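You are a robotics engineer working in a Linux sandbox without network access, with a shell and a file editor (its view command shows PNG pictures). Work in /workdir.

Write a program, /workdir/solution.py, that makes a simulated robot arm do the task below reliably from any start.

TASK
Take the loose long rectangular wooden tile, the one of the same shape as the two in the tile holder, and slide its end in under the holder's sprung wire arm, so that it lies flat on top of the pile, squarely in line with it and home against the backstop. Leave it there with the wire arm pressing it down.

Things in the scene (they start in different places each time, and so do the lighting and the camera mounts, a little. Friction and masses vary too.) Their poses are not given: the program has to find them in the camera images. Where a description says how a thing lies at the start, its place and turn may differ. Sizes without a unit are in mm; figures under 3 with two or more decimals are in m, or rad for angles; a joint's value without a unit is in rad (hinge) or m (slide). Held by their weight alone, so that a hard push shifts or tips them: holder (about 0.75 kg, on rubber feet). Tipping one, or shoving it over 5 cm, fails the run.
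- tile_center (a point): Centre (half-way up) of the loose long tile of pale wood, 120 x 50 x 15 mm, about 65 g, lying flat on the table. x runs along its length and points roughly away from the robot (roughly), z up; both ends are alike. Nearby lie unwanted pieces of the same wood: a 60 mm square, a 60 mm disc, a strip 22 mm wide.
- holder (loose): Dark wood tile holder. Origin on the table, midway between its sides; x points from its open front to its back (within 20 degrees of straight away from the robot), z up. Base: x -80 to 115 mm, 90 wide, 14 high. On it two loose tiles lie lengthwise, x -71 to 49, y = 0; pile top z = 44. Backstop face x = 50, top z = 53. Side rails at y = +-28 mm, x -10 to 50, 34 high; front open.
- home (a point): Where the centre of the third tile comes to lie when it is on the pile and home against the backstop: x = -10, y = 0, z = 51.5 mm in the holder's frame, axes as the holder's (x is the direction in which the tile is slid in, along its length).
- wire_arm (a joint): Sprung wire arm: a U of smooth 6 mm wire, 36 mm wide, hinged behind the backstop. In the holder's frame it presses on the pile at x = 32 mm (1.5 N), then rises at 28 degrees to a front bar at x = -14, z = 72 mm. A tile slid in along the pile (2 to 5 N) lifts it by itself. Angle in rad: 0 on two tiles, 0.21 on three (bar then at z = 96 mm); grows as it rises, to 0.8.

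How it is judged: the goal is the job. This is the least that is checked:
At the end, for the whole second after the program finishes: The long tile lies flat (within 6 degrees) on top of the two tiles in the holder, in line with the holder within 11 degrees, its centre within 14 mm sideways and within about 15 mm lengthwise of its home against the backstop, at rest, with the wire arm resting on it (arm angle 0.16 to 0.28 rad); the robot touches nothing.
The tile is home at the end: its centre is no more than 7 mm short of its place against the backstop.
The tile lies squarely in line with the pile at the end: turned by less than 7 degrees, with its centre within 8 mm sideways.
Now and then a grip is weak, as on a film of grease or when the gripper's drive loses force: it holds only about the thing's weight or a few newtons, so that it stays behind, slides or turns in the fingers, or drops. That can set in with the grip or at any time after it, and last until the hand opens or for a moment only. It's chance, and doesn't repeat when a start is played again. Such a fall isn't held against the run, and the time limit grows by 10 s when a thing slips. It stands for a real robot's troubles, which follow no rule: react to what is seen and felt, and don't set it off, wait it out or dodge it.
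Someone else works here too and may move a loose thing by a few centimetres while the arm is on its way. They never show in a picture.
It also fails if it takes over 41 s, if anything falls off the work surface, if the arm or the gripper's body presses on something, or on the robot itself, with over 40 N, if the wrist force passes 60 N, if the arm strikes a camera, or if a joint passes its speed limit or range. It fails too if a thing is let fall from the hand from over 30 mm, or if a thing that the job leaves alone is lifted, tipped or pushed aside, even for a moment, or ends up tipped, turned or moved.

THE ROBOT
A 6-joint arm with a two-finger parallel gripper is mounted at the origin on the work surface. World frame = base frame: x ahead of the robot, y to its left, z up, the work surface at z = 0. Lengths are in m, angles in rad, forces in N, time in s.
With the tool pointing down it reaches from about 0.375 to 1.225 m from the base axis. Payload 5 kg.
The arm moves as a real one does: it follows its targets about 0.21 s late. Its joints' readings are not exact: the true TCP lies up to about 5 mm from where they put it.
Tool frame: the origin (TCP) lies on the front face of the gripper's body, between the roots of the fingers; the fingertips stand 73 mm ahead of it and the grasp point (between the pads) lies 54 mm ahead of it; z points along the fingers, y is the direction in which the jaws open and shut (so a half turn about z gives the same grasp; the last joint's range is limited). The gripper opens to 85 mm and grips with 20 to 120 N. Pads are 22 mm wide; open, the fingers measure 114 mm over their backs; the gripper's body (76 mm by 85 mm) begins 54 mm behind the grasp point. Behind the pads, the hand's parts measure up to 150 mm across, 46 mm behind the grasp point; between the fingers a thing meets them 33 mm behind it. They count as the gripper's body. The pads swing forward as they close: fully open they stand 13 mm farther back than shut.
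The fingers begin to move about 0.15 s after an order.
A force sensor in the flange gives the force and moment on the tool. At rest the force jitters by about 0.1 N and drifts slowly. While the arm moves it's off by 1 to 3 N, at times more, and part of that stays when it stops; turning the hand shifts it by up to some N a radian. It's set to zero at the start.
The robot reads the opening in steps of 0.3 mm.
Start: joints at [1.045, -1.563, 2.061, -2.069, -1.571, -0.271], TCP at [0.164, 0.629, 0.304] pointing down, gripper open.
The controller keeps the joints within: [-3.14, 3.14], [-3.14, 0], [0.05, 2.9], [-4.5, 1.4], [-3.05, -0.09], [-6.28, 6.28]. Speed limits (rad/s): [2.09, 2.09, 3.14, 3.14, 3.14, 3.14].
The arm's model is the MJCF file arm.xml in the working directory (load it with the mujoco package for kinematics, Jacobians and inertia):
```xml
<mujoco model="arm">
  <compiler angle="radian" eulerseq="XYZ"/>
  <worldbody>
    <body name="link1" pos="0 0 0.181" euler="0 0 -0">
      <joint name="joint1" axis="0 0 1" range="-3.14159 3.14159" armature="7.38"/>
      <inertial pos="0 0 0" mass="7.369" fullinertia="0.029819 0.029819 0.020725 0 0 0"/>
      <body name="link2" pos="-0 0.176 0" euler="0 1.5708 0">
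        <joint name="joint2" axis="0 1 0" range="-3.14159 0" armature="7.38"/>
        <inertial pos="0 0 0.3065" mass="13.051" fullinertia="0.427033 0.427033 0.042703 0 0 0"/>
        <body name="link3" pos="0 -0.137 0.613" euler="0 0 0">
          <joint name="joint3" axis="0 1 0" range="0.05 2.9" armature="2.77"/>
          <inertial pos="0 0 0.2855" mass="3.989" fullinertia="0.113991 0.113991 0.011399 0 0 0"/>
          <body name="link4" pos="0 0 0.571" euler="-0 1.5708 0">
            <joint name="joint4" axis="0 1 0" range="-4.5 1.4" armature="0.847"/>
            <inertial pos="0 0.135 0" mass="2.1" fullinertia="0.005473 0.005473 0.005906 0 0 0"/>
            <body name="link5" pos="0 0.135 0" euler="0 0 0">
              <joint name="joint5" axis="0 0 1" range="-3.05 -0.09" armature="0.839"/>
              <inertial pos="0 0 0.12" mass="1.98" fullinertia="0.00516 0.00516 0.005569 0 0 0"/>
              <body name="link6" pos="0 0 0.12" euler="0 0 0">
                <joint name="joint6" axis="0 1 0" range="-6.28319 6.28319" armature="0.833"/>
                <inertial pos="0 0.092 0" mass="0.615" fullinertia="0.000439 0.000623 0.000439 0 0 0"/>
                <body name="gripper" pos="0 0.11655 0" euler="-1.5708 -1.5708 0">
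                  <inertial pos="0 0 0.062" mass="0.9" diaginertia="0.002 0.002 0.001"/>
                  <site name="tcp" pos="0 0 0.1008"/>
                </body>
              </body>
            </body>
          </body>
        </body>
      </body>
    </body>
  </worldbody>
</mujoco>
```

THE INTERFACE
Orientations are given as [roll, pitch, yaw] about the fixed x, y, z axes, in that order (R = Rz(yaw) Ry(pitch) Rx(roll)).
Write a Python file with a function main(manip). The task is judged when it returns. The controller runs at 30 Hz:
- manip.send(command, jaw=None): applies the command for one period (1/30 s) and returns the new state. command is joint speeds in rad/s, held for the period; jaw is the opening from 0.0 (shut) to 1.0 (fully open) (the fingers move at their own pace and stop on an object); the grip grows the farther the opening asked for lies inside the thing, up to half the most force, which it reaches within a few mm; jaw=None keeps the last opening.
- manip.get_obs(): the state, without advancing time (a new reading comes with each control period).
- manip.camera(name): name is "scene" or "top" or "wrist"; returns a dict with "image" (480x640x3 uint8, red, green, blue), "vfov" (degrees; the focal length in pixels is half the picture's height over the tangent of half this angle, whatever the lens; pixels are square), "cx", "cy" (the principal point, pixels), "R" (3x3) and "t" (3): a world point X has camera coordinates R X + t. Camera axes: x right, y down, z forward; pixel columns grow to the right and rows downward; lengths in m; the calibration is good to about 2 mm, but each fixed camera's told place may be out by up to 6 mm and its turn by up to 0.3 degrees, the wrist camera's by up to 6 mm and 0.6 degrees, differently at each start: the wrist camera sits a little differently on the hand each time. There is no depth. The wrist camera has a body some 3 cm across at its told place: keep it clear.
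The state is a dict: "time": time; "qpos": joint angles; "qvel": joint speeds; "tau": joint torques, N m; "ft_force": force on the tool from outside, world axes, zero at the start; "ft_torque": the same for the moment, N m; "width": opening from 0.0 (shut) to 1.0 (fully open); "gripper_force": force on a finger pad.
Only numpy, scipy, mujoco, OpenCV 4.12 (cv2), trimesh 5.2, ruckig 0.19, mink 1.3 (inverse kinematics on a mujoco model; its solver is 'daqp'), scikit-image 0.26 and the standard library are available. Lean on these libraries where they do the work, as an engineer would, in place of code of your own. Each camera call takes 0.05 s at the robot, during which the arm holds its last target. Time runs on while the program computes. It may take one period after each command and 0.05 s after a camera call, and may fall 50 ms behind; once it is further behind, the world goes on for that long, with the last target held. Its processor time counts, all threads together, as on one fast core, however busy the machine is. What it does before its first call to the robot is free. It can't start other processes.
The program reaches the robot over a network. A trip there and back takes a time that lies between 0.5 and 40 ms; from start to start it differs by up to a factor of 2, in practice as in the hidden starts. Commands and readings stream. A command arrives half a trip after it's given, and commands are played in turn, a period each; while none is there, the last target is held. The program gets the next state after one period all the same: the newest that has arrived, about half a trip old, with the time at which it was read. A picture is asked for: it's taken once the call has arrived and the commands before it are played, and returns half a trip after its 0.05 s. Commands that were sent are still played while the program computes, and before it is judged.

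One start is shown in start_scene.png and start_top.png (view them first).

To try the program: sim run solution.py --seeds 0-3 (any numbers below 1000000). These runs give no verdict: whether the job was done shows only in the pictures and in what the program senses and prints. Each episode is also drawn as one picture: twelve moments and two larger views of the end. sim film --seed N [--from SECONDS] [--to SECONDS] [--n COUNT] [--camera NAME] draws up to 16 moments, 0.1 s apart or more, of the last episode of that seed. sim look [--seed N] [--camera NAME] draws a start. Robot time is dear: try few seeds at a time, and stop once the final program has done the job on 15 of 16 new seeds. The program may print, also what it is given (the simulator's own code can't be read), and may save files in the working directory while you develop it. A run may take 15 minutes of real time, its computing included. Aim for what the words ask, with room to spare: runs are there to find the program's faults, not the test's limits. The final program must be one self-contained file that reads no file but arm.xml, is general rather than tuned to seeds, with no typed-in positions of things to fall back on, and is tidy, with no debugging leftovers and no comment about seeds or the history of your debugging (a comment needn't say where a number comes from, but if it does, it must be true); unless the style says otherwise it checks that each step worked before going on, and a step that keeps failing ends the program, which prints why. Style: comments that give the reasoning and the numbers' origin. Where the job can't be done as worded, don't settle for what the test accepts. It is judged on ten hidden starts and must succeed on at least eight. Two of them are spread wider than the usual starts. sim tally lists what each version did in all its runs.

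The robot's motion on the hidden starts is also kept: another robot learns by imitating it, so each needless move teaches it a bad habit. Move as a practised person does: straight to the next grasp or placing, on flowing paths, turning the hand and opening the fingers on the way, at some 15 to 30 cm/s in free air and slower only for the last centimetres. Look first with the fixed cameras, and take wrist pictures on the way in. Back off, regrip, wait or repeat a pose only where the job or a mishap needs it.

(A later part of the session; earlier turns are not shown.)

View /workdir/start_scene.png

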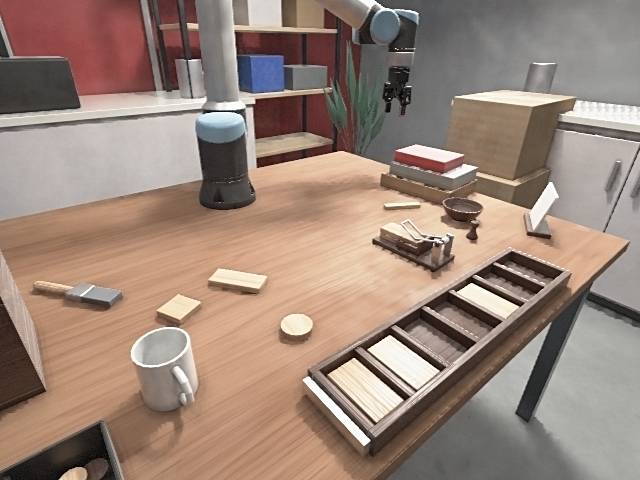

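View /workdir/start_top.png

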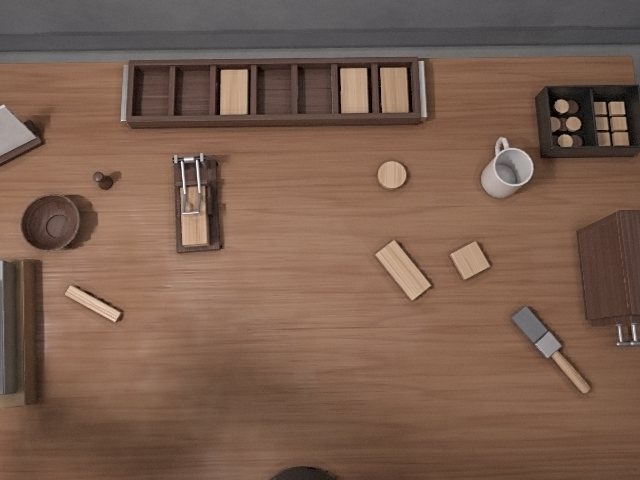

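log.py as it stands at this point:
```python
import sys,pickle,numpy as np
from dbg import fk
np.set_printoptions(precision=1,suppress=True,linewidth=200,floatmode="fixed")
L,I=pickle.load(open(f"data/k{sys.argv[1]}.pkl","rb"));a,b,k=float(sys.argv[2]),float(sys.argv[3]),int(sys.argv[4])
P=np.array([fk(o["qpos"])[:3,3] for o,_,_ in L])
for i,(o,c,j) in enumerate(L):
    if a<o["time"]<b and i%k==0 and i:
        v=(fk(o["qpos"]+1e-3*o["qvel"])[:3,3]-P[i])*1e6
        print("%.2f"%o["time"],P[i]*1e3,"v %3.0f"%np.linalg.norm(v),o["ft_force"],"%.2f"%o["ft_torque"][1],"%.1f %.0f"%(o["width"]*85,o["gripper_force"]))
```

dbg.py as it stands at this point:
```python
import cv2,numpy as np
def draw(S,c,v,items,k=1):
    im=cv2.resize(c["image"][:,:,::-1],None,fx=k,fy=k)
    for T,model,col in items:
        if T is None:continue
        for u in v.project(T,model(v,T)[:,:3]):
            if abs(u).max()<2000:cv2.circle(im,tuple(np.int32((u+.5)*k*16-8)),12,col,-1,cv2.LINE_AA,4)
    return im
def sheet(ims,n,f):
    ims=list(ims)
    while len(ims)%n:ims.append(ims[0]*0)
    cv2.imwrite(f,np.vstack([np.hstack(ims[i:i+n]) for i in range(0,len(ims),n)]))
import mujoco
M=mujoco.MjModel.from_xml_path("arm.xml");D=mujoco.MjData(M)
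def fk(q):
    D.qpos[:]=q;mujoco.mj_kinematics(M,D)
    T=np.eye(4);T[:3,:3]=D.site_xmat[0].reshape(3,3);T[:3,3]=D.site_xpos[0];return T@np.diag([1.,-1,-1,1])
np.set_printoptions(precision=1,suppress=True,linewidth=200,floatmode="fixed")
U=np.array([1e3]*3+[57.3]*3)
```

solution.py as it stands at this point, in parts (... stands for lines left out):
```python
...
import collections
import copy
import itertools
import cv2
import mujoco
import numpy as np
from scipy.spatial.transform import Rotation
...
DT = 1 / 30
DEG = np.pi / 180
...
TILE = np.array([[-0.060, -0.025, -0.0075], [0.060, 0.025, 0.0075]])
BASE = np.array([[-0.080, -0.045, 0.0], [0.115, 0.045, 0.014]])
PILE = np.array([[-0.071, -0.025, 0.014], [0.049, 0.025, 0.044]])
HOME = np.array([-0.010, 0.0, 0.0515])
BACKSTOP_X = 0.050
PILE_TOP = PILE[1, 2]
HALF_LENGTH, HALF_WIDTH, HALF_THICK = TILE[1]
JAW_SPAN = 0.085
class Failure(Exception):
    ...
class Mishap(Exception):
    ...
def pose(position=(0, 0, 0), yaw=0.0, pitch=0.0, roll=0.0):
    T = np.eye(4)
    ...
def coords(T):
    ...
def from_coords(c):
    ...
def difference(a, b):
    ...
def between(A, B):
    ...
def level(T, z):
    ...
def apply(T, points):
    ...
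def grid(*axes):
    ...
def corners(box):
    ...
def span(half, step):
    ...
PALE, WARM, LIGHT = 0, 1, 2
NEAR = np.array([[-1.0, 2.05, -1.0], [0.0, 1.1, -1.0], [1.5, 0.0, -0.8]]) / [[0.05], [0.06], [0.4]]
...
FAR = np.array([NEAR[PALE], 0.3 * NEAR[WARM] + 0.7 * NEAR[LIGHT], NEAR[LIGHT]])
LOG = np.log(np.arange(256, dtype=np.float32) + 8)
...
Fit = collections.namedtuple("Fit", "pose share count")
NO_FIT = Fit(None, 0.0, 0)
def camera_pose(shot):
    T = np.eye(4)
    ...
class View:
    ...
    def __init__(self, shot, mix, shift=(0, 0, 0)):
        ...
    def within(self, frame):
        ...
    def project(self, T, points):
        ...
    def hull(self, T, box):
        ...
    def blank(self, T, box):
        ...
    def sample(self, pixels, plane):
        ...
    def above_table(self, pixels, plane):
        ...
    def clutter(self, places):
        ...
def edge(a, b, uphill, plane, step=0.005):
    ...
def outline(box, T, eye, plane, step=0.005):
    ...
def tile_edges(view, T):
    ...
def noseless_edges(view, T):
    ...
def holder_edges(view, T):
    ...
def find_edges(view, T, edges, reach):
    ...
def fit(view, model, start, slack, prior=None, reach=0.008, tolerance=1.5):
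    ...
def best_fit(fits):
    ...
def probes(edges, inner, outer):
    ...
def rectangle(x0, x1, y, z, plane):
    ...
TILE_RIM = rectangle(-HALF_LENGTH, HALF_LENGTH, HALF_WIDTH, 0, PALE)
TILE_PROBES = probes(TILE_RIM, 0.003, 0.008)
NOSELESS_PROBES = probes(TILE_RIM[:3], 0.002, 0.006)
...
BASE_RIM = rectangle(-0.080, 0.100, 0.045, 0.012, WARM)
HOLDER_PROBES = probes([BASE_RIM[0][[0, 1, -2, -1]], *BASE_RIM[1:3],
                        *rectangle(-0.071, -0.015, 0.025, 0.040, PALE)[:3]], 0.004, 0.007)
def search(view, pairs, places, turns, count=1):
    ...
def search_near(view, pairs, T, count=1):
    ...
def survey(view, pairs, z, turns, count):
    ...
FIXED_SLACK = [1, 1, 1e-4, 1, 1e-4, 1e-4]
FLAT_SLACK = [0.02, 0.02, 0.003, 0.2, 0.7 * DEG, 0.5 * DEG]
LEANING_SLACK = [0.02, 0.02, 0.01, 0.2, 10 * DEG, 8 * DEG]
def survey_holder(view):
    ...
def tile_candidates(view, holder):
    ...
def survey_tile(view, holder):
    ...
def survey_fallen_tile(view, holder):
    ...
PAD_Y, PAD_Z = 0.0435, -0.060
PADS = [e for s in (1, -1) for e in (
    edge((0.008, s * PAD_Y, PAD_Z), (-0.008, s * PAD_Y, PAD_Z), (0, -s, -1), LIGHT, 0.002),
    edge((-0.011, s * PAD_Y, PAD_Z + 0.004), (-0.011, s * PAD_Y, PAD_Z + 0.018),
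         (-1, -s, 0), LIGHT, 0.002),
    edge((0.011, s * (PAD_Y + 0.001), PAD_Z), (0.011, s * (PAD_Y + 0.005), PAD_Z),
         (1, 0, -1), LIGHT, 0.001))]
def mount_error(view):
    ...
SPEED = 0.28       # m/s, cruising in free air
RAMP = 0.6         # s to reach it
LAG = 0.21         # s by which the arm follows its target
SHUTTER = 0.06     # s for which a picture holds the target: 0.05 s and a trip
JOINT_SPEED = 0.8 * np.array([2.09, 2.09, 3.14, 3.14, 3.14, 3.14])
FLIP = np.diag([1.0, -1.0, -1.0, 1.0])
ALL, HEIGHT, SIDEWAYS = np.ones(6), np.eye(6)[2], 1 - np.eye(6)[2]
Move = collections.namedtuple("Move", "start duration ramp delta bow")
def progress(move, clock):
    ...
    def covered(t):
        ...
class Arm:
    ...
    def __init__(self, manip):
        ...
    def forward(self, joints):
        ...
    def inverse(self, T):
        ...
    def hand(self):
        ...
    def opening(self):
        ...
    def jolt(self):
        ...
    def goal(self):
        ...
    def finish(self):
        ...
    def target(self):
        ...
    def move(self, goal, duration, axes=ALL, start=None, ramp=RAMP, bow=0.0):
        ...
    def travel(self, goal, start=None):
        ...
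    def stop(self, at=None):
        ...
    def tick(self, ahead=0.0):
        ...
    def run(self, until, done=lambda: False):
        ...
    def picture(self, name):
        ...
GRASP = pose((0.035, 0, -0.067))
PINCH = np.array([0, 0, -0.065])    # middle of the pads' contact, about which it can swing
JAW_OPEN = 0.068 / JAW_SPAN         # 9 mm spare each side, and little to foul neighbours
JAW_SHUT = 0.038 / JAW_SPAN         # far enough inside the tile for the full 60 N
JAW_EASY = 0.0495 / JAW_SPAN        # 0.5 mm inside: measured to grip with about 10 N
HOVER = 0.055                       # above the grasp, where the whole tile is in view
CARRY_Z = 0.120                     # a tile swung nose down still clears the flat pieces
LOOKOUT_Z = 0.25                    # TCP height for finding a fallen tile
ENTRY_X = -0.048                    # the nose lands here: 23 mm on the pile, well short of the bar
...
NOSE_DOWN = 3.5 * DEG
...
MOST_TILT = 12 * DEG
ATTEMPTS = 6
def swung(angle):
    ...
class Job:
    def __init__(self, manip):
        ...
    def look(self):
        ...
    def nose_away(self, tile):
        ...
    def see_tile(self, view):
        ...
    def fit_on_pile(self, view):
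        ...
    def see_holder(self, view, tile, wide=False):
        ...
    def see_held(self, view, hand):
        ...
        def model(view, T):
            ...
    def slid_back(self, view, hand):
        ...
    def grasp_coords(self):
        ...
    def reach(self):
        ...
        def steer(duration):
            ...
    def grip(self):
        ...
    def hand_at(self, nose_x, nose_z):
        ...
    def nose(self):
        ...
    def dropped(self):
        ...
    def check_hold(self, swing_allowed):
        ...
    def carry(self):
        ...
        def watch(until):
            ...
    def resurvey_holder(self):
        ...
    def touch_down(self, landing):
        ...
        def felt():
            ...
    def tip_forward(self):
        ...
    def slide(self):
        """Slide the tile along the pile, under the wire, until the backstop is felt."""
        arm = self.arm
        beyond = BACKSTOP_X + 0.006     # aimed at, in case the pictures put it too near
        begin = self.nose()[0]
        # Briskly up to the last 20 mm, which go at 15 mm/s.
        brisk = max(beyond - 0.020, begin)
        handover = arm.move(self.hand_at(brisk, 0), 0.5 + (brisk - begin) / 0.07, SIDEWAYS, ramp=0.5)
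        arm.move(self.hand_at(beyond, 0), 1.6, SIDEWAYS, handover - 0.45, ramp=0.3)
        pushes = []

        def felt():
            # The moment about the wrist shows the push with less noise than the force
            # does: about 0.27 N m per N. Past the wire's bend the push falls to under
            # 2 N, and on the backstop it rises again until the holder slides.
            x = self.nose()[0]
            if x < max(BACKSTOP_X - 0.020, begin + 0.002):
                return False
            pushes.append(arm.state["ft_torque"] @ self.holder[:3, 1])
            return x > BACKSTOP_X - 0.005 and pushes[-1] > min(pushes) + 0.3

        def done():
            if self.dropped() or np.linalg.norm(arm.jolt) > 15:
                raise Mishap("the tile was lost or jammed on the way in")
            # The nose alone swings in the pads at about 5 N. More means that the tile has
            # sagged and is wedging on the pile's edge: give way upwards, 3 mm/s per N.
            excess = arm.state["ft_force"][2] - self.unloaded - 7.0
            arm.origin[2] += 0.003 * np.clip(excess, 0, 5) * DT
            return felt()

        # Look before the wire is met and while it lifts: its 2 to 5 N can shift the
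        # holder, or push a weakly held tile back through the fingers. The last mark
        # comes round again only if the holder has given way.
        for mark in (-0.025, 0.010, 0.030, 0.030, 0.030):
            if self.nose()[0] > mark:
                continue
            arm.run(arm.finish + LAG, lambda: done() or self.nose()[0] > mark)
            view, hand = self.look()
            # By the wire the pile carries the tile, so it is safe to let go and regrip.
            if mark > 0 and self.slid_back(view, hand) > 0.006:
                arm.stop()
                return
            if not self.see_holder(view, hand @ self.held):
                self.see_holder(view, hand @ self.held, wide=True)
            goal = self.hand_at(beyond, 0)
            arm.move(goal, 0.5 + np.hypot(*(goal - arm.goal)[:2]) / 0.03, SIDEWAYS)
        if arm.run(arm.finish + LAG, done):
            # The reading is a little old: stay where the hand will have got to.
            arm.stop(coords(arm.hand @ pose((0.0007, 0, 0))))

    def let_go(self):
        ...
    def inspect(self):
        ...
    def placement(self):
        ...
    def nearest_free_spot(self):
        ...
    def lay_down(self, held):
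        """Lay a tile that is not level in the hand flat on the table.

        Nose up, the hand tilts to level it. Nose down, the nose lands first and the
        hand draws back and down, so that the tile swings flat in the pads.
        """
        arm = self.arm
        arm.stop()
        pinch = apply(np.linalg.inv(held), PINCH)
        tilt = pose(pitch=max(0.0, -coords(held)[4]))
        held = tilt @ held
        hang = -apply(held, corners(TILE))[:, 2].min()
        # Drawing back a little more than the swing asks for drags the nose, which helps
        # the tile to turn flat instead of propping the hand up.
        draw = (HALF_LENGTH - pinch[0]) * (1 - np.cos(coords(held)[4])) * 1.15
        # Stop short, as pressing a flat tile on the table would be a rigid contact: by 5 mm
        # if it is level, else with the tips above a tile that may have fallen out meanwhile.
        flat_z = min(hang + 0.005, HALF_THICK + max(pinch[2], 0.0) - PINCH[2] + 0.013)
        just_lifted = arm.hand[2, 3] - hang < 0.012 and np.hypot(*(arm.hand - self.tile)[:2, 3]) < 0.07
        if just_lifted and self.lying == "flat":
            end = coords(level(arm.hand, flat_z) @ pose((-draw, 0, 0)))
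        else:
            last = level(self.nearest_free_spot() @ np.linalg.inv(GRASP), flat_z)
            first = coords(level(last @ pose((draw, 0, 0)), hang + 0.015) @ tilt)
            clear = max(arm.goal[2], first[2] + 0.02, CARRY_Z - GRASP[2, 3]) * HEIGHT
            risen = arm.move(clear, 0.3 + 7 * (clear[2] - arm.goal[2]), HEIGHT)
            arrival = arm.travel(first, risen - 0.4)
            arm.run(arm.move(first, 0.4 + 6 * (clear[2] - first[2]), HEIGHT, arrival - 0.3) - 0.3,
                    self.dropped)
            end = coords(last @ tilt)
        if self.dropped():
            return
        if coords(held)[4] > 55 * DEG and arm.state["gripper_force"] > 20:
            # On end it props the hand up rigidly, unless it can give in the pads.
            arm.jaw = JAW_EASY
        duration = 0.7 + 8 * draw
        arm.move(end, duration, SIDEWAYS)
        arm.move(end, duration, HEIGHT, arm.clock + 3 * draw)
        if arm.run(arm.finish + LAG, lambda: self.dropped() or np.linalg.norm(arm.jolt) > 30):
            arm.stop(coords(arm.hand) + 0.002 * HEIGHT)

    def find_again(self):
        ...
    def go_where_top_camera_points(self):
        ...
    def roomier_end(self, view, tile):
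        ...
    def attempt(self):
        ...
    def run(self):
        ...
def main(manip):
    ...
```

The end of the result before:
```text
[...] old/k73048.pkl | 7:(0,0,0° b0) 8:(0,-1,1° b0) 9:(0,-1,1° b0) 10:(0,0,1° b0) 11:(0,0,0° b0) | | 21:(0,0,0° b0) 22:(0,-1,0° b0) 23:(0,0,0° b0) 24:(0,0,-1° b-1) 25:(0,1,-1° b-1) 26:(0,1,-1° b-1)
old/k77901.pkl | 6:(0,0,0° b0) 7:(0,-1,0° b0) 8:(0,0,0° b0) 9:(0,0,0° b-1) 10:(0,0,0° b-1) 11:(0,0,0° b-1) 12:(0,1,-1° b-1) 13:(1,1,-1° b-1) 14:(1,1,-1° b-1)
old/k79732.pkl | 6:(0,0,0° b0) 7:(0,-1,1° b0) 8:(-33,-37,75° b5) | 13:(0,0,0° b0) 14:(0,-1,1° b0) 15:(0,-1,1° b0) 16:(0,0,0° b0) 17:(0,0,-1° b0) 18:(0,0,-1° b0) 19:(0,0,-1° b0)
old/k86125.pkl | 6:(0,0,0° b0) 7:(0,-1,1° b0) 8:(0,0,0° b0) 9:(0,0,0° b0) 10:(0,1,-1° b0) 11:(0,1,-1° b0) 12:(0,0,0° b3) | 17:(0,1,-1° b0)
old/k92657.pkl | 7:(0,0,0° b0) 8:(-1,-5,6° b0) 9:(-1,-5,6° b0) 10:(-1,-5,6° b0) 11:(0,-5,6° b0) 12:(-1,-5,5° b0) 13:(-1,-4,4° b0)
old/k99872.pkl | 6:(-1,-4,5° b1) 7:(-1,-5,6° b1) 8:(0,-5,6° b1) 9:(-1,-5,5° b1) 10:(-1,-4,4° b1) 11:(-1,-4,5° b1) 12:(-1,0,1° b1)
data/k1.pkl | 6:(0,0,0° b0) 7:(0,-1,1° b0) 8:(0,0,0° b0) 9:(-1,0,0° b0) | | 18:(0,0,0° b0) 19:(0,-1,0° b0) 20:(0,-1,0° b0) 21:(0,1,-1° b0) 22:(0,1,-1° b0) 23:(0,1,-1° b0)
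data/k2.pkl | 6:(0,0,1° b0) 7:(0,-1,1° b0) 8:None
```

```bash
cd /workdir; cat > cfg.json <<'E'
{"86125":{"stage":"slide","after":0.3,"dur":0.13,"mm":49.85},
 "79732":{"stage":"carry","after":1.4,"dur":0.17,"mm":49.83},
 "5246":{"stage":"carry","after":0.1,"dur":0.45,"mm":49.78},
 "34894":{"stage":"carry","after":1.0,"dur":0.22,"mm":49.83}}
E
sim run dev.py --seeds 0,1,3,6 | grep -v drawn; for k in 86125 79732 5246 34894; do grep -E "held|nose|flat|lean" data/k$k.txt | tail -n +4|cut -c1-80|head -14;echo; done; python log.py 34894 7.9 11 3;python log.py 86125 8.8 11.3 3
```

```text
seed 0: ran (21.81 s, 0.31 s of it while the program computed)
  peaks (forces smoothed over 0.04 s; joint_speed as a share of its limit): {'wrist_N': 42.36, 'joint_speed': 0.32}
  printed:
    Mishap: the tile was lost or jammed on the way in.
    Not home yet: the tile lies 46.8 mm short of the backstop, 1.2 mm sideways, turned -0.2 degrees.
    Not home yet: the tile lies 46.1 mm short of the backstop, 0.7 mm sideways, turned -0.6 degrees.
    The tile is home: 0.1 mm short of the backstop, -0.1 mm sideways, turned -0.6 degrees.
    key 86125 mount [ 4.1  1.3 -1.0]
seed 1: ran (21.24 s, 0.27 s of it while the program computed)
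  peaks (forces smoothed over 0.04 s; joint_speed as a share of its limit): {'wrist_N': 18.69, 'joint_speed': 0.42}
  printed:
    Mishap: the tile slipped in the fingers.
    The tile is home: 0.8 mm short of the backstop, 0.3 mm sideways, turned -0.2 degrees.
    key 79732 mount [ 4.7 -4.5 -0.1]
seed 3: ran (18.32 s, 0.24 s of it while the program computed)
  peaks (forces smoothed over 0.04 s; joint_speed as a share of its limit): {'wrist_N': 12.92, 'joint_speed': 0.35}; upsets: ['tile was moved 25 mm at 3.3 s']
  printed:
    Mishap: the tile slipped in the fingers.
    The tile is home: -0.1 mm short of the backstop, -0.0 mm sideways, turned -0.0 degrees.
    key 5246 mount [ 1.8 -0.3 -1.8]
seed 6: ran (21.34 s, 0.3 s of it while the program computed)
  peaks (forces smoothed over 0.04 s; joint_speed as a share of its limit): {'wrist_N': 25.53, 'joint_speed': 0.33}
  printed:
    Mishap: the tile slipped in the fingers.
    The tile is home: 0.0 mm short of the backstop, -0.2 mm sideways, turned 0.1 degrees.
    key 34894 mount [ 2.4  1.3 -3.1]
4 run
5.43 carry nose [ 184.3 -188.9   -0.1]
6.03   #6 held [ 35.0  -0.4 -68.0   0.2   0.8  -0.0] 0.98 47
6.85   #7 held [ 34.7  -0.0 -68.3   0.0   1.0  -0.0] 0.83 40
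7.34   #8 held [ 34.9   0.1 -68.1  -0.1   0.8  -0.0] 0.58 28
8.07   #9 held [ 34.6  -0.2 -68.0  -0.0   0.4  -0.0] 0.69 33
8.10 touch_down nose [-55.6  -0.5  75.2]
8.83 slide nose [-48.4  -0.0  43.1]
9.82 find_again nose [-4.6  0.5 42.5]
9.82 let_go nose [-4.6  0.5 42.5]
11.03 reach nose [13.6  0.4 65.0]
12.59 grip nose [ 3.7  1.0 45.0]
      held [ 35.5  -0.2 -66.8   0.1  -0.1   0.0] 0.95
13.39 slide nose [ 4.1  1.0 44.4]
13.98 let_go nose [11.9  0.0 43.7]

5.46 carry nose [-252.6 -505.9    0.4]
6.05   #6 held [ 35.3  -0.1 -68.2   0.1   0.7   0.0] 1.0 48
6.67   #7 held [ 35.3   0.1 -68.4   0.0   0.8   0.0] 1.0 48
7.19   #8 held [ 30.2   0.6 -82.6   0.3  20.0   0.0] 0.86 44
7.58   #9 held [ 18.8   0.5 -97.4   0.6  51.6  -0.0] 1.0 50
7.58 lay_down nose [-116.3 -288.4  108.9]
9.51 find_again nose [-103.4 -250.6   16.4]
9.51 let_go nose [-103.4 -250.6   16.4]
      flat [466.9  34.8   7.5   8.9   0.0   0.0]
10.82 reach nose [-103.8 -250.4   64.2]
12.29 grip nose [ -96.9 -251.2    1.4]
      held [ 35.3  -0.1 -67.9   0.2   0.3   0.0] 1.0
12.81 carry nose [ -96.3 -251.5    0.4]
13.40   #14 held [ 34.3   0.0 -71.7   0.5   5.0  -0.0] 1.0 48

5.67 carry nose [  14.1 -249.3    0.2]
6.26   #6 held None 0.49 28
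6.46 find_again nose [  14.2 -249.3   58.3]
6.46 let_go nose [  14.2 -249.3   58.3]
      flat [ 544.2 -201.6    7.5   41.5    0.0    0.0]
7.68 reach nose [  13.8 -249.0   81.8]
9.26 grip nose [  12.9 -248.8    1.1]
      held [ 35.4  -0.1 -67.9   0.0   0.2   0.1] 1.0
9.78 carry nose [  13.4 -249.1    0.1]
10.36   #11 held [ 35.4  -0.1 -68.1   0.1   0.5   0.1] 1.0 48
10.78   #12 held [ 35.5   0.0 -68.4   0.0   0.7   0.0] 1.0 48
11.27   #13 held [ 35.5   0.1 -68.5   0.1   0.7   0.0] 1.0 48
11.76   #14 held [ 35.5   0.1 -68.2   0.2   0.5   0.0] 0.9 43
12.47   #15 held [ 35.5  -0.1 -68.1  -0.0   0.3   0.1] 0.85 41

5.49 carry nose [  34.9 -284.0    0.4]
6.08   #6 held [ 35.4  -0.2 -67.7   0.2   1.0   0.0] 0.88 42
6.47   #7 held [ 35.4  -0.0 -67.9  -0.0   1.1  -0.0] 0.77 37
6.95   #8 held None 0.15 7
7.34   #9 held None 0.29 14
7.34 lay_down nose [  -8.3 -135.2  108.9]
10.01 find_again nose [  -6.3 -155.1   12.7]
10.01 let_go nose [  -6.3 -155.1   12.7]
      flat [507.0 -58.2   7.5  -0.7   0.0   0.0]
11.31 reach nose [  -6.1 -155.2   63.8]
12.78 grip nose [ -29.3 -156.4    1.7]
      held [ 35.2  -0.1 -67.4   0.1   0.4   0.0] 1.0
13.30 carry nose [ -28.9 -156.6    0.6]
13.89   #14 held [ 35.3  -0.2 -67.8   0.2   0.8  -0.0] 0.92 44

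7.94 [562.4 -51.8 195.2] v 206 [ 2.5 -4.3  0.4] -0.18 48.0 62
8.04 [579.0 -55.9 193.0] v 137 [ 2.6 -4.4 -0.1] -0.23 48.0 62
8.14 [588.3 -58.1 188.0] v  85 [ 1.7 -4.5  0.1] -0.15 49.0 24
8.24 [591.8 -59.0 182.4] v  53 [ 2.5 -3.4 -0.8] -0.13 49.7 9
8.34 [591.7 -59.4 178.5] v  34 [ 1.7 -3.5 -0.4] -0.10 49.7 9
8.44 [588.7 -59.5 176.6] v  46 [ 2.5 -3.4 -0.2] -0.12 49.7 9
8.54 [582.8 -59.5 175.4] v  71 [ 2.8 -3.6  0.1] -0.13 49.7 9
8.64 [574.6 -59.4 173.7] v  95 [ 2.3 -3.7  0.1] -0.10 49.7 9
8.74 [564.8 -59.3 170.3] v 111 [ 2.3 -3.2  0.5] -0.08 49.7 9
8.84 [555.2 -59.4 165.7] v 111 [ 4.2 -1.1 21.7] -0.45 49.7 11
8.94 [544.7 -59.4 158.7] v 136 [ 2.3 -0.9 23.9] -0.05 49.7 14
9.04 [533.8 -59.3 150.0] v 143 [ 0.4 -1.4 26.1] 0.52 49.7 15
9.14 [523.0 -59.1 140.4] v 146 [-3.0 -2.2 23.9] 1.21 49.7 15
9.24 [513.1 -58.8 130.2] v 137 [-1.4 -5.1 10.4] 0.80 49.7 11
9.34 [505.4 -58.5 120.1] v 118 [ 0.7 -3.9  4.2] 0.30 49.7 10
9.44 [500.4 -58.3 110.6] v  97 [ 1.1 -3.6  3.1] 0.16 49.7 10
9.54 [497.6 -58.2 102.3] v  76 [ 0.8 -3.5  3.0] 0.10 49.7 10
9.64 [496.4 -58.1  95.9] v  54 [ 1.0 -3.7  2.1] 0.05 49.7 10
9.74 [495.8 -58.1  91.7] v  32 [ 1.0 -3.8  2.3] 0.02 49.7 10
9.84 [495.5 -58.0  89.3] v  15 [ 1.1 -3.6  2.1] 0.02 49.7 10
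9.94 [495.5 -58.0  88.2] v   6 [ 0.9 -3.3  2.0] 0.02 49.7 10
10.04 [495.5 -58.0  87.8] v   3 [ 1.0 -2.9  1.9] 0.02 49.7 10
10.14 [495.5 -58.1  87.7] v   1 [ 0.9 -3.0  2.3] 0.05 49.7 10
10.24 [495.4 -58.0  87.5] v   2 [ 1.7 -3.3  0.6] -0.03 60.3 0
10.34 [495.4 -58.0  87.5] v   3 [ 1.6 -3.3  0.7] -0.03 68.1 0
10.44 [495.4 -58.0  88.1] v  13 [ 1.7 -3.5 -0.2] -0.04 68.1 0
10.54 [495.3 -58.0  90.9] v  45 [ 2.2 -3.2 -0.8] -0.05 68.1 0
10.64 [495.3 -58.0  97.3] v  83 [ 1.1 -4.8 -0.7] -0.05 68.1 0
10.74 [495.4 -58.0 107.3] v 113 [ 1.4 -3.8 -1.3] -0.04 68.1 0
10.84 [495.6 -58.1 119.0] v 116 [ 2.1 -3.7 -0.2] -0.06 68.1 0
10.94 [495.7 -58.2 129.7] v  95 [ 1.0 -3.8  0.6] -0.03 68.1 0
8.90 [405.5 106.8 123.6] v  10 [ 2.9 -6.8  2.6] -0.20 48.0 62
9.00 [405.7 106.7 123.3] v   2 [ 2.6 -6.8  3.6] -0.18 48.0 62
9.10 [406.2 106.6 123.5] v   8 [ 2.3 -6.6  3.3] -0.15 48.0 62
9.20 [407.4 106.2 123.5] v  22 [ 2.6 -6.9  3.1] -0.15 48.0 62
9.30 [410.2 105.2 123.5] v  38 [ 2.6 -6.8  2.9] -0.16 48.0 62
9.40 [414.4 103.7 123.4] v  55 [ 3.4 -7.1 -0.4] -0.20 49.7 0
9.50 [420.0 101.8 123.4] v  64 [ 2.8 -6.6  0.7] -0.01 47.0 61
9.60 [426.2  99.7 123.5] v  69 [ 2.7 -7.0  3.5] 0.18 47.0 61
9.76 [436.6  96.1 123.6] v  71 [-2.5 -4.9 10.5] 1.65 47.0 62
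9.86 [442.8  94.0 123.6] v  66 [-9.3 -2.6 20.6] 3.34 47.0 62
9.96 [448.7  92.1 124.1] v  50 [-17.6  -0.3  37.2] 6.05 47.0 64
10.06 [452.2  90.8 124.3] v  20 [ 4.5 -6.4 -0.4] -0.27 56.2 0
10.16 [453.4  90.3 124.2] v   9 [ 4.3 -6.4 -0.4] -0.26 67.7 0
10.26 [454.0  90.0 124.4] v   5 [ 3.9 -6.9 -0.7] -0.26 68.1 0
10.36 [454.2  90.0 125.4] v  18 [ 4.2 -7.5 -0.6] -0.25 68.1 0
10.46 [454.3  89.9 128.1] v  37 [ 4.5 -6.8 -1.3] -0.25 68.1 0
10.56 [454.4  89.9 132.5] v  48 [ 4.3 -7.1 -0.6] -0.21 68.1 0
10.66 [454.5  89.9 137.2] v  45 [ 5.1 -7.9 -0.3] -0.20 68.1 0
10.76 [454.4  89.9 140.9] v  28 [ 3.6 -7.5  0.1] -0.15 68.1 0
11.10 [454.4  89.9 144.3] v   2 [ 4.3 -7.4 -0.8] -0.14 68.1 0
11.20 [454.3  90.0 144.6] v   5 [ 4.3 -7.0 -1.1] -0.14 68.1 0
```

```bash
cd /workdir; python log.py 86125 12.9 14.3 2; python - <<'E'
s=open("solution.py").read()
def rep(a,b):
    global s
    assert s.count(a)==1,(s.count(a),a)
    s=s.replace(a,b)
def block(a,b,new):
    i=s.index(a);rep(s[i:s.index(b,i)],new)
block("            if self.dropped() or np.linalg.norm(arm.jolt) > 15:","            return felt()\n\n        # Look before",'''            # The nose alone swings in the pads at about 5 N. More means that the tile has
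            # sagged and is wedging on the pile's edge: give way upwards, 3 mm/s per N,
            # and if that is not enough, stop where the hand is, not at its target ahead.
            press = arm.state["ft_force"][2] - self.unloaded
            arm.origin[2] += 0.003 * np.clip(press - 7, 0, 5) * DT
            wedged = press > 10 and self.nose()[0] > begin + 0.005
            if wedged or self.dropped() or np.linalg.norm(arm.jolt) > 15:
                arm.stop(coords(arm.hand) + 0.001 * HEIGHT)
                raise Mishap("the tile was lost or jammed on the way in")
''')
open("solution.py","w").write(s)
E
python -m pyflakes solution.py 2>&1 | head; awk 'length>100{print FILENAME": "FNR": "length}' solution.py; sed -n 1,125p solution.py
```

```text
12.96 [444.7  94.1 119.3] v   1 [ 4.9 -7.0  0.4] -0.16 54.1 0
13.03 [444.8  94.0 119.3] v   4 [-0.4 -6.1 10.4] 1.14 49.0 31
13.09 [444.9  94.0 119.4] v   2 [-0.2 -5.7 11.3] 1.15 48.3 60
13.22 [444.9  94.1 119.4] v   1 [ 4.6 -7.3  3.2] -0.13 48.0 63
13.29 [445.0  94.0 119.4] v   3 [ 4.9 -6.8  2.3] -0.21 48.3 59
13.36 [444.9  94.0 119.4] v   3 [ 4.5 -6.7 -0.3] -0.21 49.0 33
13.43 [445.2  93.7 119.8] v  12 [ 4.0 -6.1 -0.2] -0.14 49.0 31
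13.49 [445.8  93.4 120.4] v  16 [ 2.8 -5.8 -0.6] 0.01 49.0 31
13.56 [446.6  92.8 121.4] v  23 [ 2.9 -5.9 -0.8] 0.09 49.0 31
13.62 [447.6  92.2 122.3] v  22 [ 2.9 -6.3 -1.2] 0.13 49.0 31
13.69 [448.8  91.7 123.1] v  24 [ 3.1 -5.6 -0.7] 0.15 49.0 31
13.76 [450.2  91.1 123.6] v  28 [ 2.9 -5.9 -1.2] 0.13 49.0 30
13.82 [452.1  90.3 123.9] v  35 [ 2.2 -5.7 -1.0] 0.14 49.0 30
13.89 [454.6  89.5 124.0] v  46 [ 2.4 -5.3 -0.9] 0.14 49.0 29
14.02 [461.0  87.2 124.2] v  60 [ 2.8 -6.0 -0.9] 0.04 49.0 26
14.08 [464.3  86.0 124.3] v  43 [ 3.1 -6.0 -0.3] -0.02 49.0 25
14.15 [466.4  85.3 124.3] v  27 [ 3.5 -5.8 -1.2] -0.17 49.4 10
14.22 [467.7  84.8 124.3] v  15 [ 4.0 -7.2 -0.3] -0.28 58.5 0
14.28 [468.5  84.6 124.3] v   9 [ 3.8 -7.0 -0.4] -0.25 67.1 0
solution.py: 868: 101
solution.py: 968: 103
"""Slide the loose long tile in under the holder's wire arm, on top of the pile.

Plan: find tile and holder in the top picture, refine each with the wrist camera on
the way in, pinch the tile across its width near its rear end, lay its nose on the
pile, slide it home, let go and look at the result while rising.

The arm is very stiff (a fingertip meeting the table at 12 mm/s gave 55 N), so force
cannot guard rigid contacts. The pictures keep the fingers clear, and force is used
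for the two soft contacts: nose on pile, and tile on backstop.

Frames: "hand" is the tool frame turned half round about x, so that it is upright
when the fingers point down; its +x side carries the wrist camera and the tile's
nose. Poses are 4x4 matrices, lengths in m. Everything is located in the frame of
the joint readings, so that their error cancels between looking and reaching.
"""
import collections
import copy
import itertools

import cv2
import mujoco
import numpy as np
from scipy.spatial.transform import Rotation

cv2.setNumThreads(1)
DT = 1 / 30
DEG = np.pi / 180

# Sizes from the task description. Boxes are (low corner, high corner).
TILE = np.array([[-0.060, -0.025, -0.0075], [0.060, 0.025, 0.0075]])
BASE = np.array([[-0.080, -0.045, 0.0], [0.115, 0.045, 0.014]])
PILE = np.array([[-0.071, -0.025, 0.014], [0.049, 0.025, 0.044]])
HOME = np.array([-0.010, 0.0, 0.0515])
BACKSTOP_X = 0.050
PILE_TOP = PILE[1, 2]
HALF_LENGTH, HALF_WIDTH, HALF_THICK = TILE[1]
JAW_SPAN = 0.085


class Failure(Exception):
    """A step kept failing; the message says why."""


class Mishap(Exception):
    """A step went wrong in a way that a new grasp can put right."""


def pose(position=(0, 0, 0), yaw=0.0, pitch=0.0, roll=0.0):
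    T = np.eye(4)
    T[:3, :3] = Rotation.from_euler("xyz", [roll, pitch, yaw]).as_matrix()
    T[:3, 3] = position
    return T


def coords(T):
    """Pose -> [x, y, z, yaw, pitch, roll]; positive pitch is nose down."""
    return np.r_[T[:3, 3], Rotation.from_matrix(T[:3, :3]).as_euler("xyz")[::-1]]


def from_coords(c):
    return pose(c[:3], *c[3:])


def difference(a, b):
    """Coordinates a less b, the short way round in yaw."""
    d = a - b
    d[3] = (d[3] + np.pi) % (2 * np.pi) - np.pi
    return d


def between(A, B):
    """Pose B as seen from frame A."""
    return np.linalg.solve(A, B)


def level(T, z):
    """Pose T laid flat at height z."""
    return pose((T[0, 3], T[1, 3], z), coords(T)[3])


def apply(T, points):
    return points @ T[:3, :3].T + T[:3, 3]


def grid(*axes):
    return np.stack(np.meshgrid(*axes, indexing="ij"), -1).reshape(-1, len(axes))


def corners(box):
    return grid(*box.T)


def span(half, step):
    n = round(half / step)
    return step * np.arange(-n, n + 1)


# ---------------------------------------------------------------- pictures

# Three mixes of log R, G, B, each scaled so that a fair edge is a step of about 1.
# PALE, mostly log(G*G/(R*B)), sets the tiles off from the redder table, and WARM, mostly
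# log(G/B), sets the table off from the holder's purplish base; being ratios, both hold
# up in shadow and glare. LIGHT is mostly brightness, for the black fingers.
PALE, WARM, LIGHT = 0, 1, 2
NEAR = np.array([[-1.0, 2.05, -1.0], [0.0, 1.1, -1.0], [1.5, 0.0, -0.8]]) / [[0.05], [0.06], [0.4]]
# From the top camera the base's rim is few pixels wide and its colour runs: add brightness.
FAR = np.array([NEAR[PALE], 0.3 * NEAR[WARM] + 0.7 * NEAR[LIGHT], NEAR[LIGHT]])
LOG = np.log(np.arange(256, dtype=np.float32) + 8)

# A fitted pose, the share of its visible edge points that found an edge, and their number.
Fit = collections.namedtuple("Fit", "pose share count")
NO_FIT = Fit(None, 0.0, 0)


def camera_pose(shot):
    T = np.eye(4)
    T[:3, :3], T[:3, 3] = shot["R"], shot["t"]
    return np.linalg.inv(T)


class View:
    """One calibrated picture. Pixels that are blanked out hold NaN."""

    def __init__(self, shot, mix, shift=(0, 0, 0)):
        f = 240 / np.tan(shot["vfov"] * DEG / 2)
```

```bash
cd /workdir; rm cfg.json; python - <<'E'
s=open("solution.py").read()
def rep(a,b):
    global s
    assert s.count(a)==1,(s.count(a),a)
    s=s.replace(a,b)
rep("        just_lifted = arm.hand[2, 3] - hang < 0.012 and np.hypot(*(arm.hand - self.tile)[:2, 3]) < 0.07\n","        just_lifted = (arm.hand[2, 3] - hang < 0.012\n                       and np.hypot(*(arm.hand - self.tile)[:2, 3]) < 0.07)\n")
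rep("        handover = arm.move(self.hand_at(brisk, 0), 0.5 + (brisk - begin) / 0.07, SIDEWAYS, ramp=0.5)\n","        handover = arm.move(self.hand_at(brisk, 0), 0.5 + (brisk - begin) / 0.07, SIDEWAYS,\n                            ramp=0.5)\n")
open("solution.py","w").write(s)
E
wc -l solution.py; grep -oE "^ *def \w+" solution.py | sort | uniq -d; sim run solution.py --seeds 200-207 | grep -vE "drawn|printed"
```

```text
1081 solution.py
        def felt
    def __init__
    def run
seed 200: ran (15.28 s)
  peaks (forces smoothed over 0.04 s; joint_speed as a share of its limit): {'wrist_N': 12.6, 'joint_speed': 0.32}
    The tile is home: 1.5 mm short of the backstop, 1.8 mm sideways, turned 0.2 degrees.
seed 201: ran (14.05 s, 0.06 s of it while the program computed)
  peaks (forces smoothed over 0.04 s; joint_speed as a share of its limit): {'wrist_N': 15.8, 'joint_speed': 0.33}
    The tile is home: 0.1 mm short of the backstop, -0.9 mm sideways, turned 0.2 degrees.
seed 202: ran (15.18 s)
  peaks (forces smoothed over 0.04 s; joint_speed as a share of its limit): {'wrist_N': 13.81, 'joint_speed': 0.36}
    The tile is home: 0.7 mm short of the backstop, 0.2 mm sideways, turned -0.0 degrees.
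seed 203: ran (14.13 s, 0.05 s of it while the program computed)
  peaks (forces smoothed over 0.04 s; joint_speed as a share of its limit): {'wrist_N': 13.23, 'joint_speed': 0.56}; upsets: ['tile was moved 23 mm at 3.0 s']
    The tile is home: 0.8 mm short of the backstop, -0.2 mm sideways, turned -0.0 degrees.
seed 204: ran (14.41 s)
  peaks (forces smoothed over 0.04 s; joint_speed as a share of its limit): {'wrist_N': 15.68, 'joint_speed': 0.32}
    The tile is home: -0.6 mm short of the backstop, 0.0 mm sideways, turned 0.0 degrees.
seed 205: ran (14.65 s, 0.07 s of it while the program computed)
  peaks (forces smoothed over 0.04 s; joint_speed as a share of its limit): {'wrist_N': 14.59, 'joint_speed': 0.37}; upsets: ['tile was moved 21 mm at 3.4 s']
    The tile is home: -0.3 mm short of the backstop, -0.6 mm sideways, turned -0.6 degrees.
seed 206: ran (15.14 s, 0.16 s of it while the program computed)
  peaks (forces smoothed over 0.04 s; joint_speed as a share of its limit): {'wrist_N': 13.36, 'joint_speed': 0.33}; upsets: ['tile was moved 22 mm at 3.5 s']
    The tile is home: 0.8 mm short of the backstop, 0.5 mm sideways, turned -0.1 degrees.
seed 207: ran (14.26 s, 0.07 s of it while the program computed)
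  peaks (forces smoothed over 0.04 s; joint_speed as a share of its limit): {'wrist_N': 17.05, 'joint_speed': 0.39}; upsets: ['tile was moved 16 mm at 3.0 s']
    The tile is home: 0.5 mm short of the backstop, -0.1 mm sideways, turned -0.2 degrees.
8 run
```

```bash
cd /workdir; sim run solution.py --seeds 208-215 | grep -vE "drawn|printed"; python - <<'E'
import cv2,glob,os,numpy as np
from dbg import sheet
ims=[cv2.resize(cv2.imread(max(glob.glob(f"pics/film_*_{s}.png"),key=os.path.getmtime))[675:1000,100:500],None,fx=1.15,fy=1.15) for s in range(200,216)]
sheet(ims,4,"m.png")
E
sim tally
```

View /workdir/m.png

```text
seed 208: ran (14.94 s)
  peaks (forces smoothed over 0.04 s; joint_speed as a share of its limit): {'wrist_N': 15.09, 'joint_speed': 0.39}
    The tile is home: 0.7 mm short of the backstop, -0.1 mm sideways, turned -0.3 degrees.
seed 209: ran (14.59 s, 0.08 s of it while the program computed)
  peaks (forces smoothed over 0.04 s; joint_speed as a share of its limit): {'wrist_N': 18.58, 'joint_speed': 0.44}
    The tile is home: 0.9 mm short of the backstop, 0.4 mm sideways, turned -0.3 degrees.
seed 210: ran (15.86 s)
  peaks (forces smoothed over 0.04 s; joint_speed as a share of its limit): {'wrist_N': 13.93, 'joint_speed': 0.34}; upsets: ['tile was moved 23 mm at 4.0 s']
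    The tile is home: 0.0 mm short of the backstop, 0.8 mm sideways, turned 0.1 degrees.
seed 211: ran (13.2 s, 0.12 s of it while the program computed)
  peaks (forces smoothed over 0.04 s; joint_speed as a share of its limit): {'wrist_N': 17.63, 'joint_speed': 0.38}; upsets: ['tile was moved 22 mm at 2.8 s']
    The tile is home: 1.1 mm short of the backstop, -0.4 mm sideways, turned -0.1 degrees.
seed 212: ran (13.85 s, 0.07 s of it while the program computed)
  peaks (forces smoothed over 0.04 s; joint_speed as a share of its limit): {'wrist_N': 12.99, 'joint_speed': 0.33}
    The tile is home: 1.8 mm short of the backstop, 0.5 mm sideways, turned -0.2 degrees.
seed 213: ran (14.01 s, 0.07 s of it while the program computed)
  peaks (forces smoothed over 0.04 s; joint_speed as a share of its limit): {'wrist_N': 17.44, 'joint_speed': 0.34}
    The tile is home: -0.4 mm short of the backstop, 0.0 mm sideways, turned -0.1 degrees.
seed 214: ran (16.37 s, 0.06 s of it while the program computed)
  peaks (forces smoothed over 0.04 s; joint_speed as a share of its limit): {'wrist_N': 12.65, 'joint_speed': 0.33}; upsets: ['tile was moved 24 mm at 4.0 s']
    The tile is home: 0.4 mm short of the backstop, -0.1 mm sideways, turned 0.0 degrees.
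seed 215: ran (14.09 s)
  peaks (forces smoothed over 0.04 s; joint_speed as a share of its limit): {'wrist_N': 15.06, 'joint_speed': 0.33}; upsets: ['tile was moved 25 mm at 3.5 s']
    The tile is home: 0.3 mm short of the backstop, 0.1 mm sideways, turned -0.1 degrees.
8 run
version 1, probe.py: 10 runs, on seeds 0-9; peak wrist force 0 N, highest fall 0 mm, largest shift of a thing to be left alone 0 mm
version 2, probe.py: 2 runs, on seeds 3-4; peak wrist force 63 N, highest fall 0 mm, largest shift of a thing to be left alone 11 mm
version 3, dev.py: 5 runs, on seeds 0-3,6; peak wrist force 18 N, highest fall 0 mm, largest shift of a thing to be left alone 2 mm
version 4, dev.py: 4 runs, on seeds 0-2,6; peak wrist force 18 N, highest fall 66 mm, largest shift of a thing to be left alone 122 mm
version 5, dev.py: 17 runs, on seeds 0-3,6,101,109,131-132,135-136; peak wrist force 62 N, highest fall 24 mm, largest shift of a thing to be left alone 6 mm
version 6, probe2.py: 2 runs, on seeds 6,132; peak wrist force 1 N, highest fall 0 mm, largest shift of a thing to be left alone 0 mm
version 7, solution.py as it stands: 16 runs, on seeds 200-215; peak wrist force 19 N, highest fall 1 mm, largest shift of a thing to be left alone 3 mm
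```

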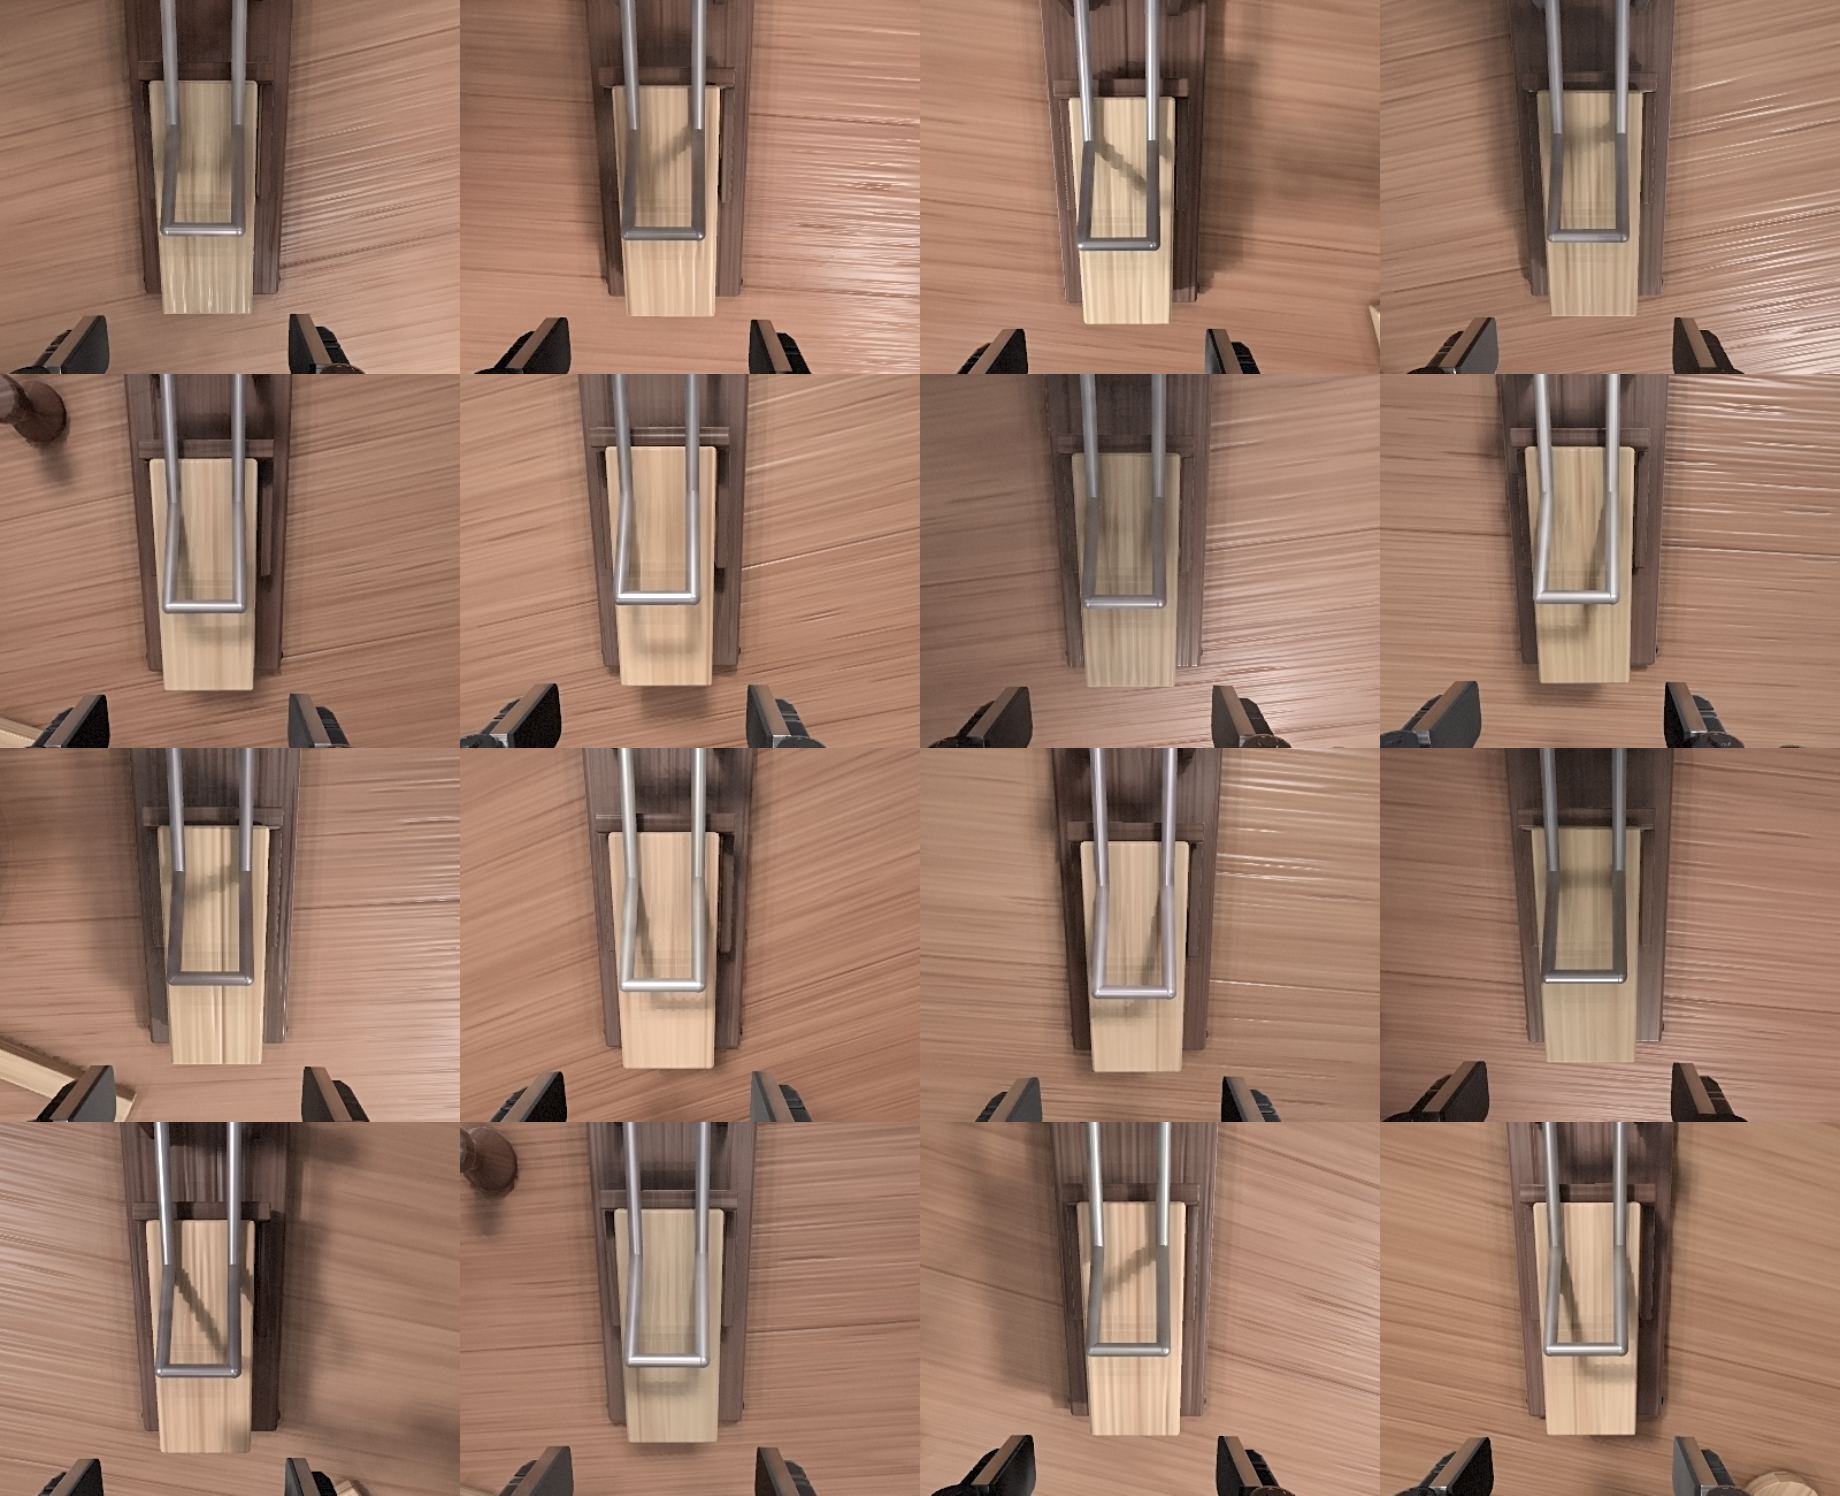

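```bash
cd /workdir; mkdir -p scratch; mv a.py b.py c.py c2.py t2.py t3.py vis.py part1.py dbg.py dev.py show.py log.py replay.py probe.py probe2.py looks.txt m*.png data old scratch/; rm -rf __pycache__; grep -nE "seed|debug|open\(|import |print\(" solution.py; ls
```

```text
16:import collections
17:import copy
18:import itertools
20:import cv2
21:import mujoco
22:import numpy as np
23:from scipy.spatial.transform import Rotation
755:            print("The grip is weak: closing again.")
1065:                print(f"Mishap: {trouble}.")
1073:                print(f"Not home yet: {trouble}.")
1079:        print(Job(manip).run())
1081:        print(f"Giving up: {failure}.")
arm.xml
pics
scratch
solution.py
start_scene.png
start_top.png
```

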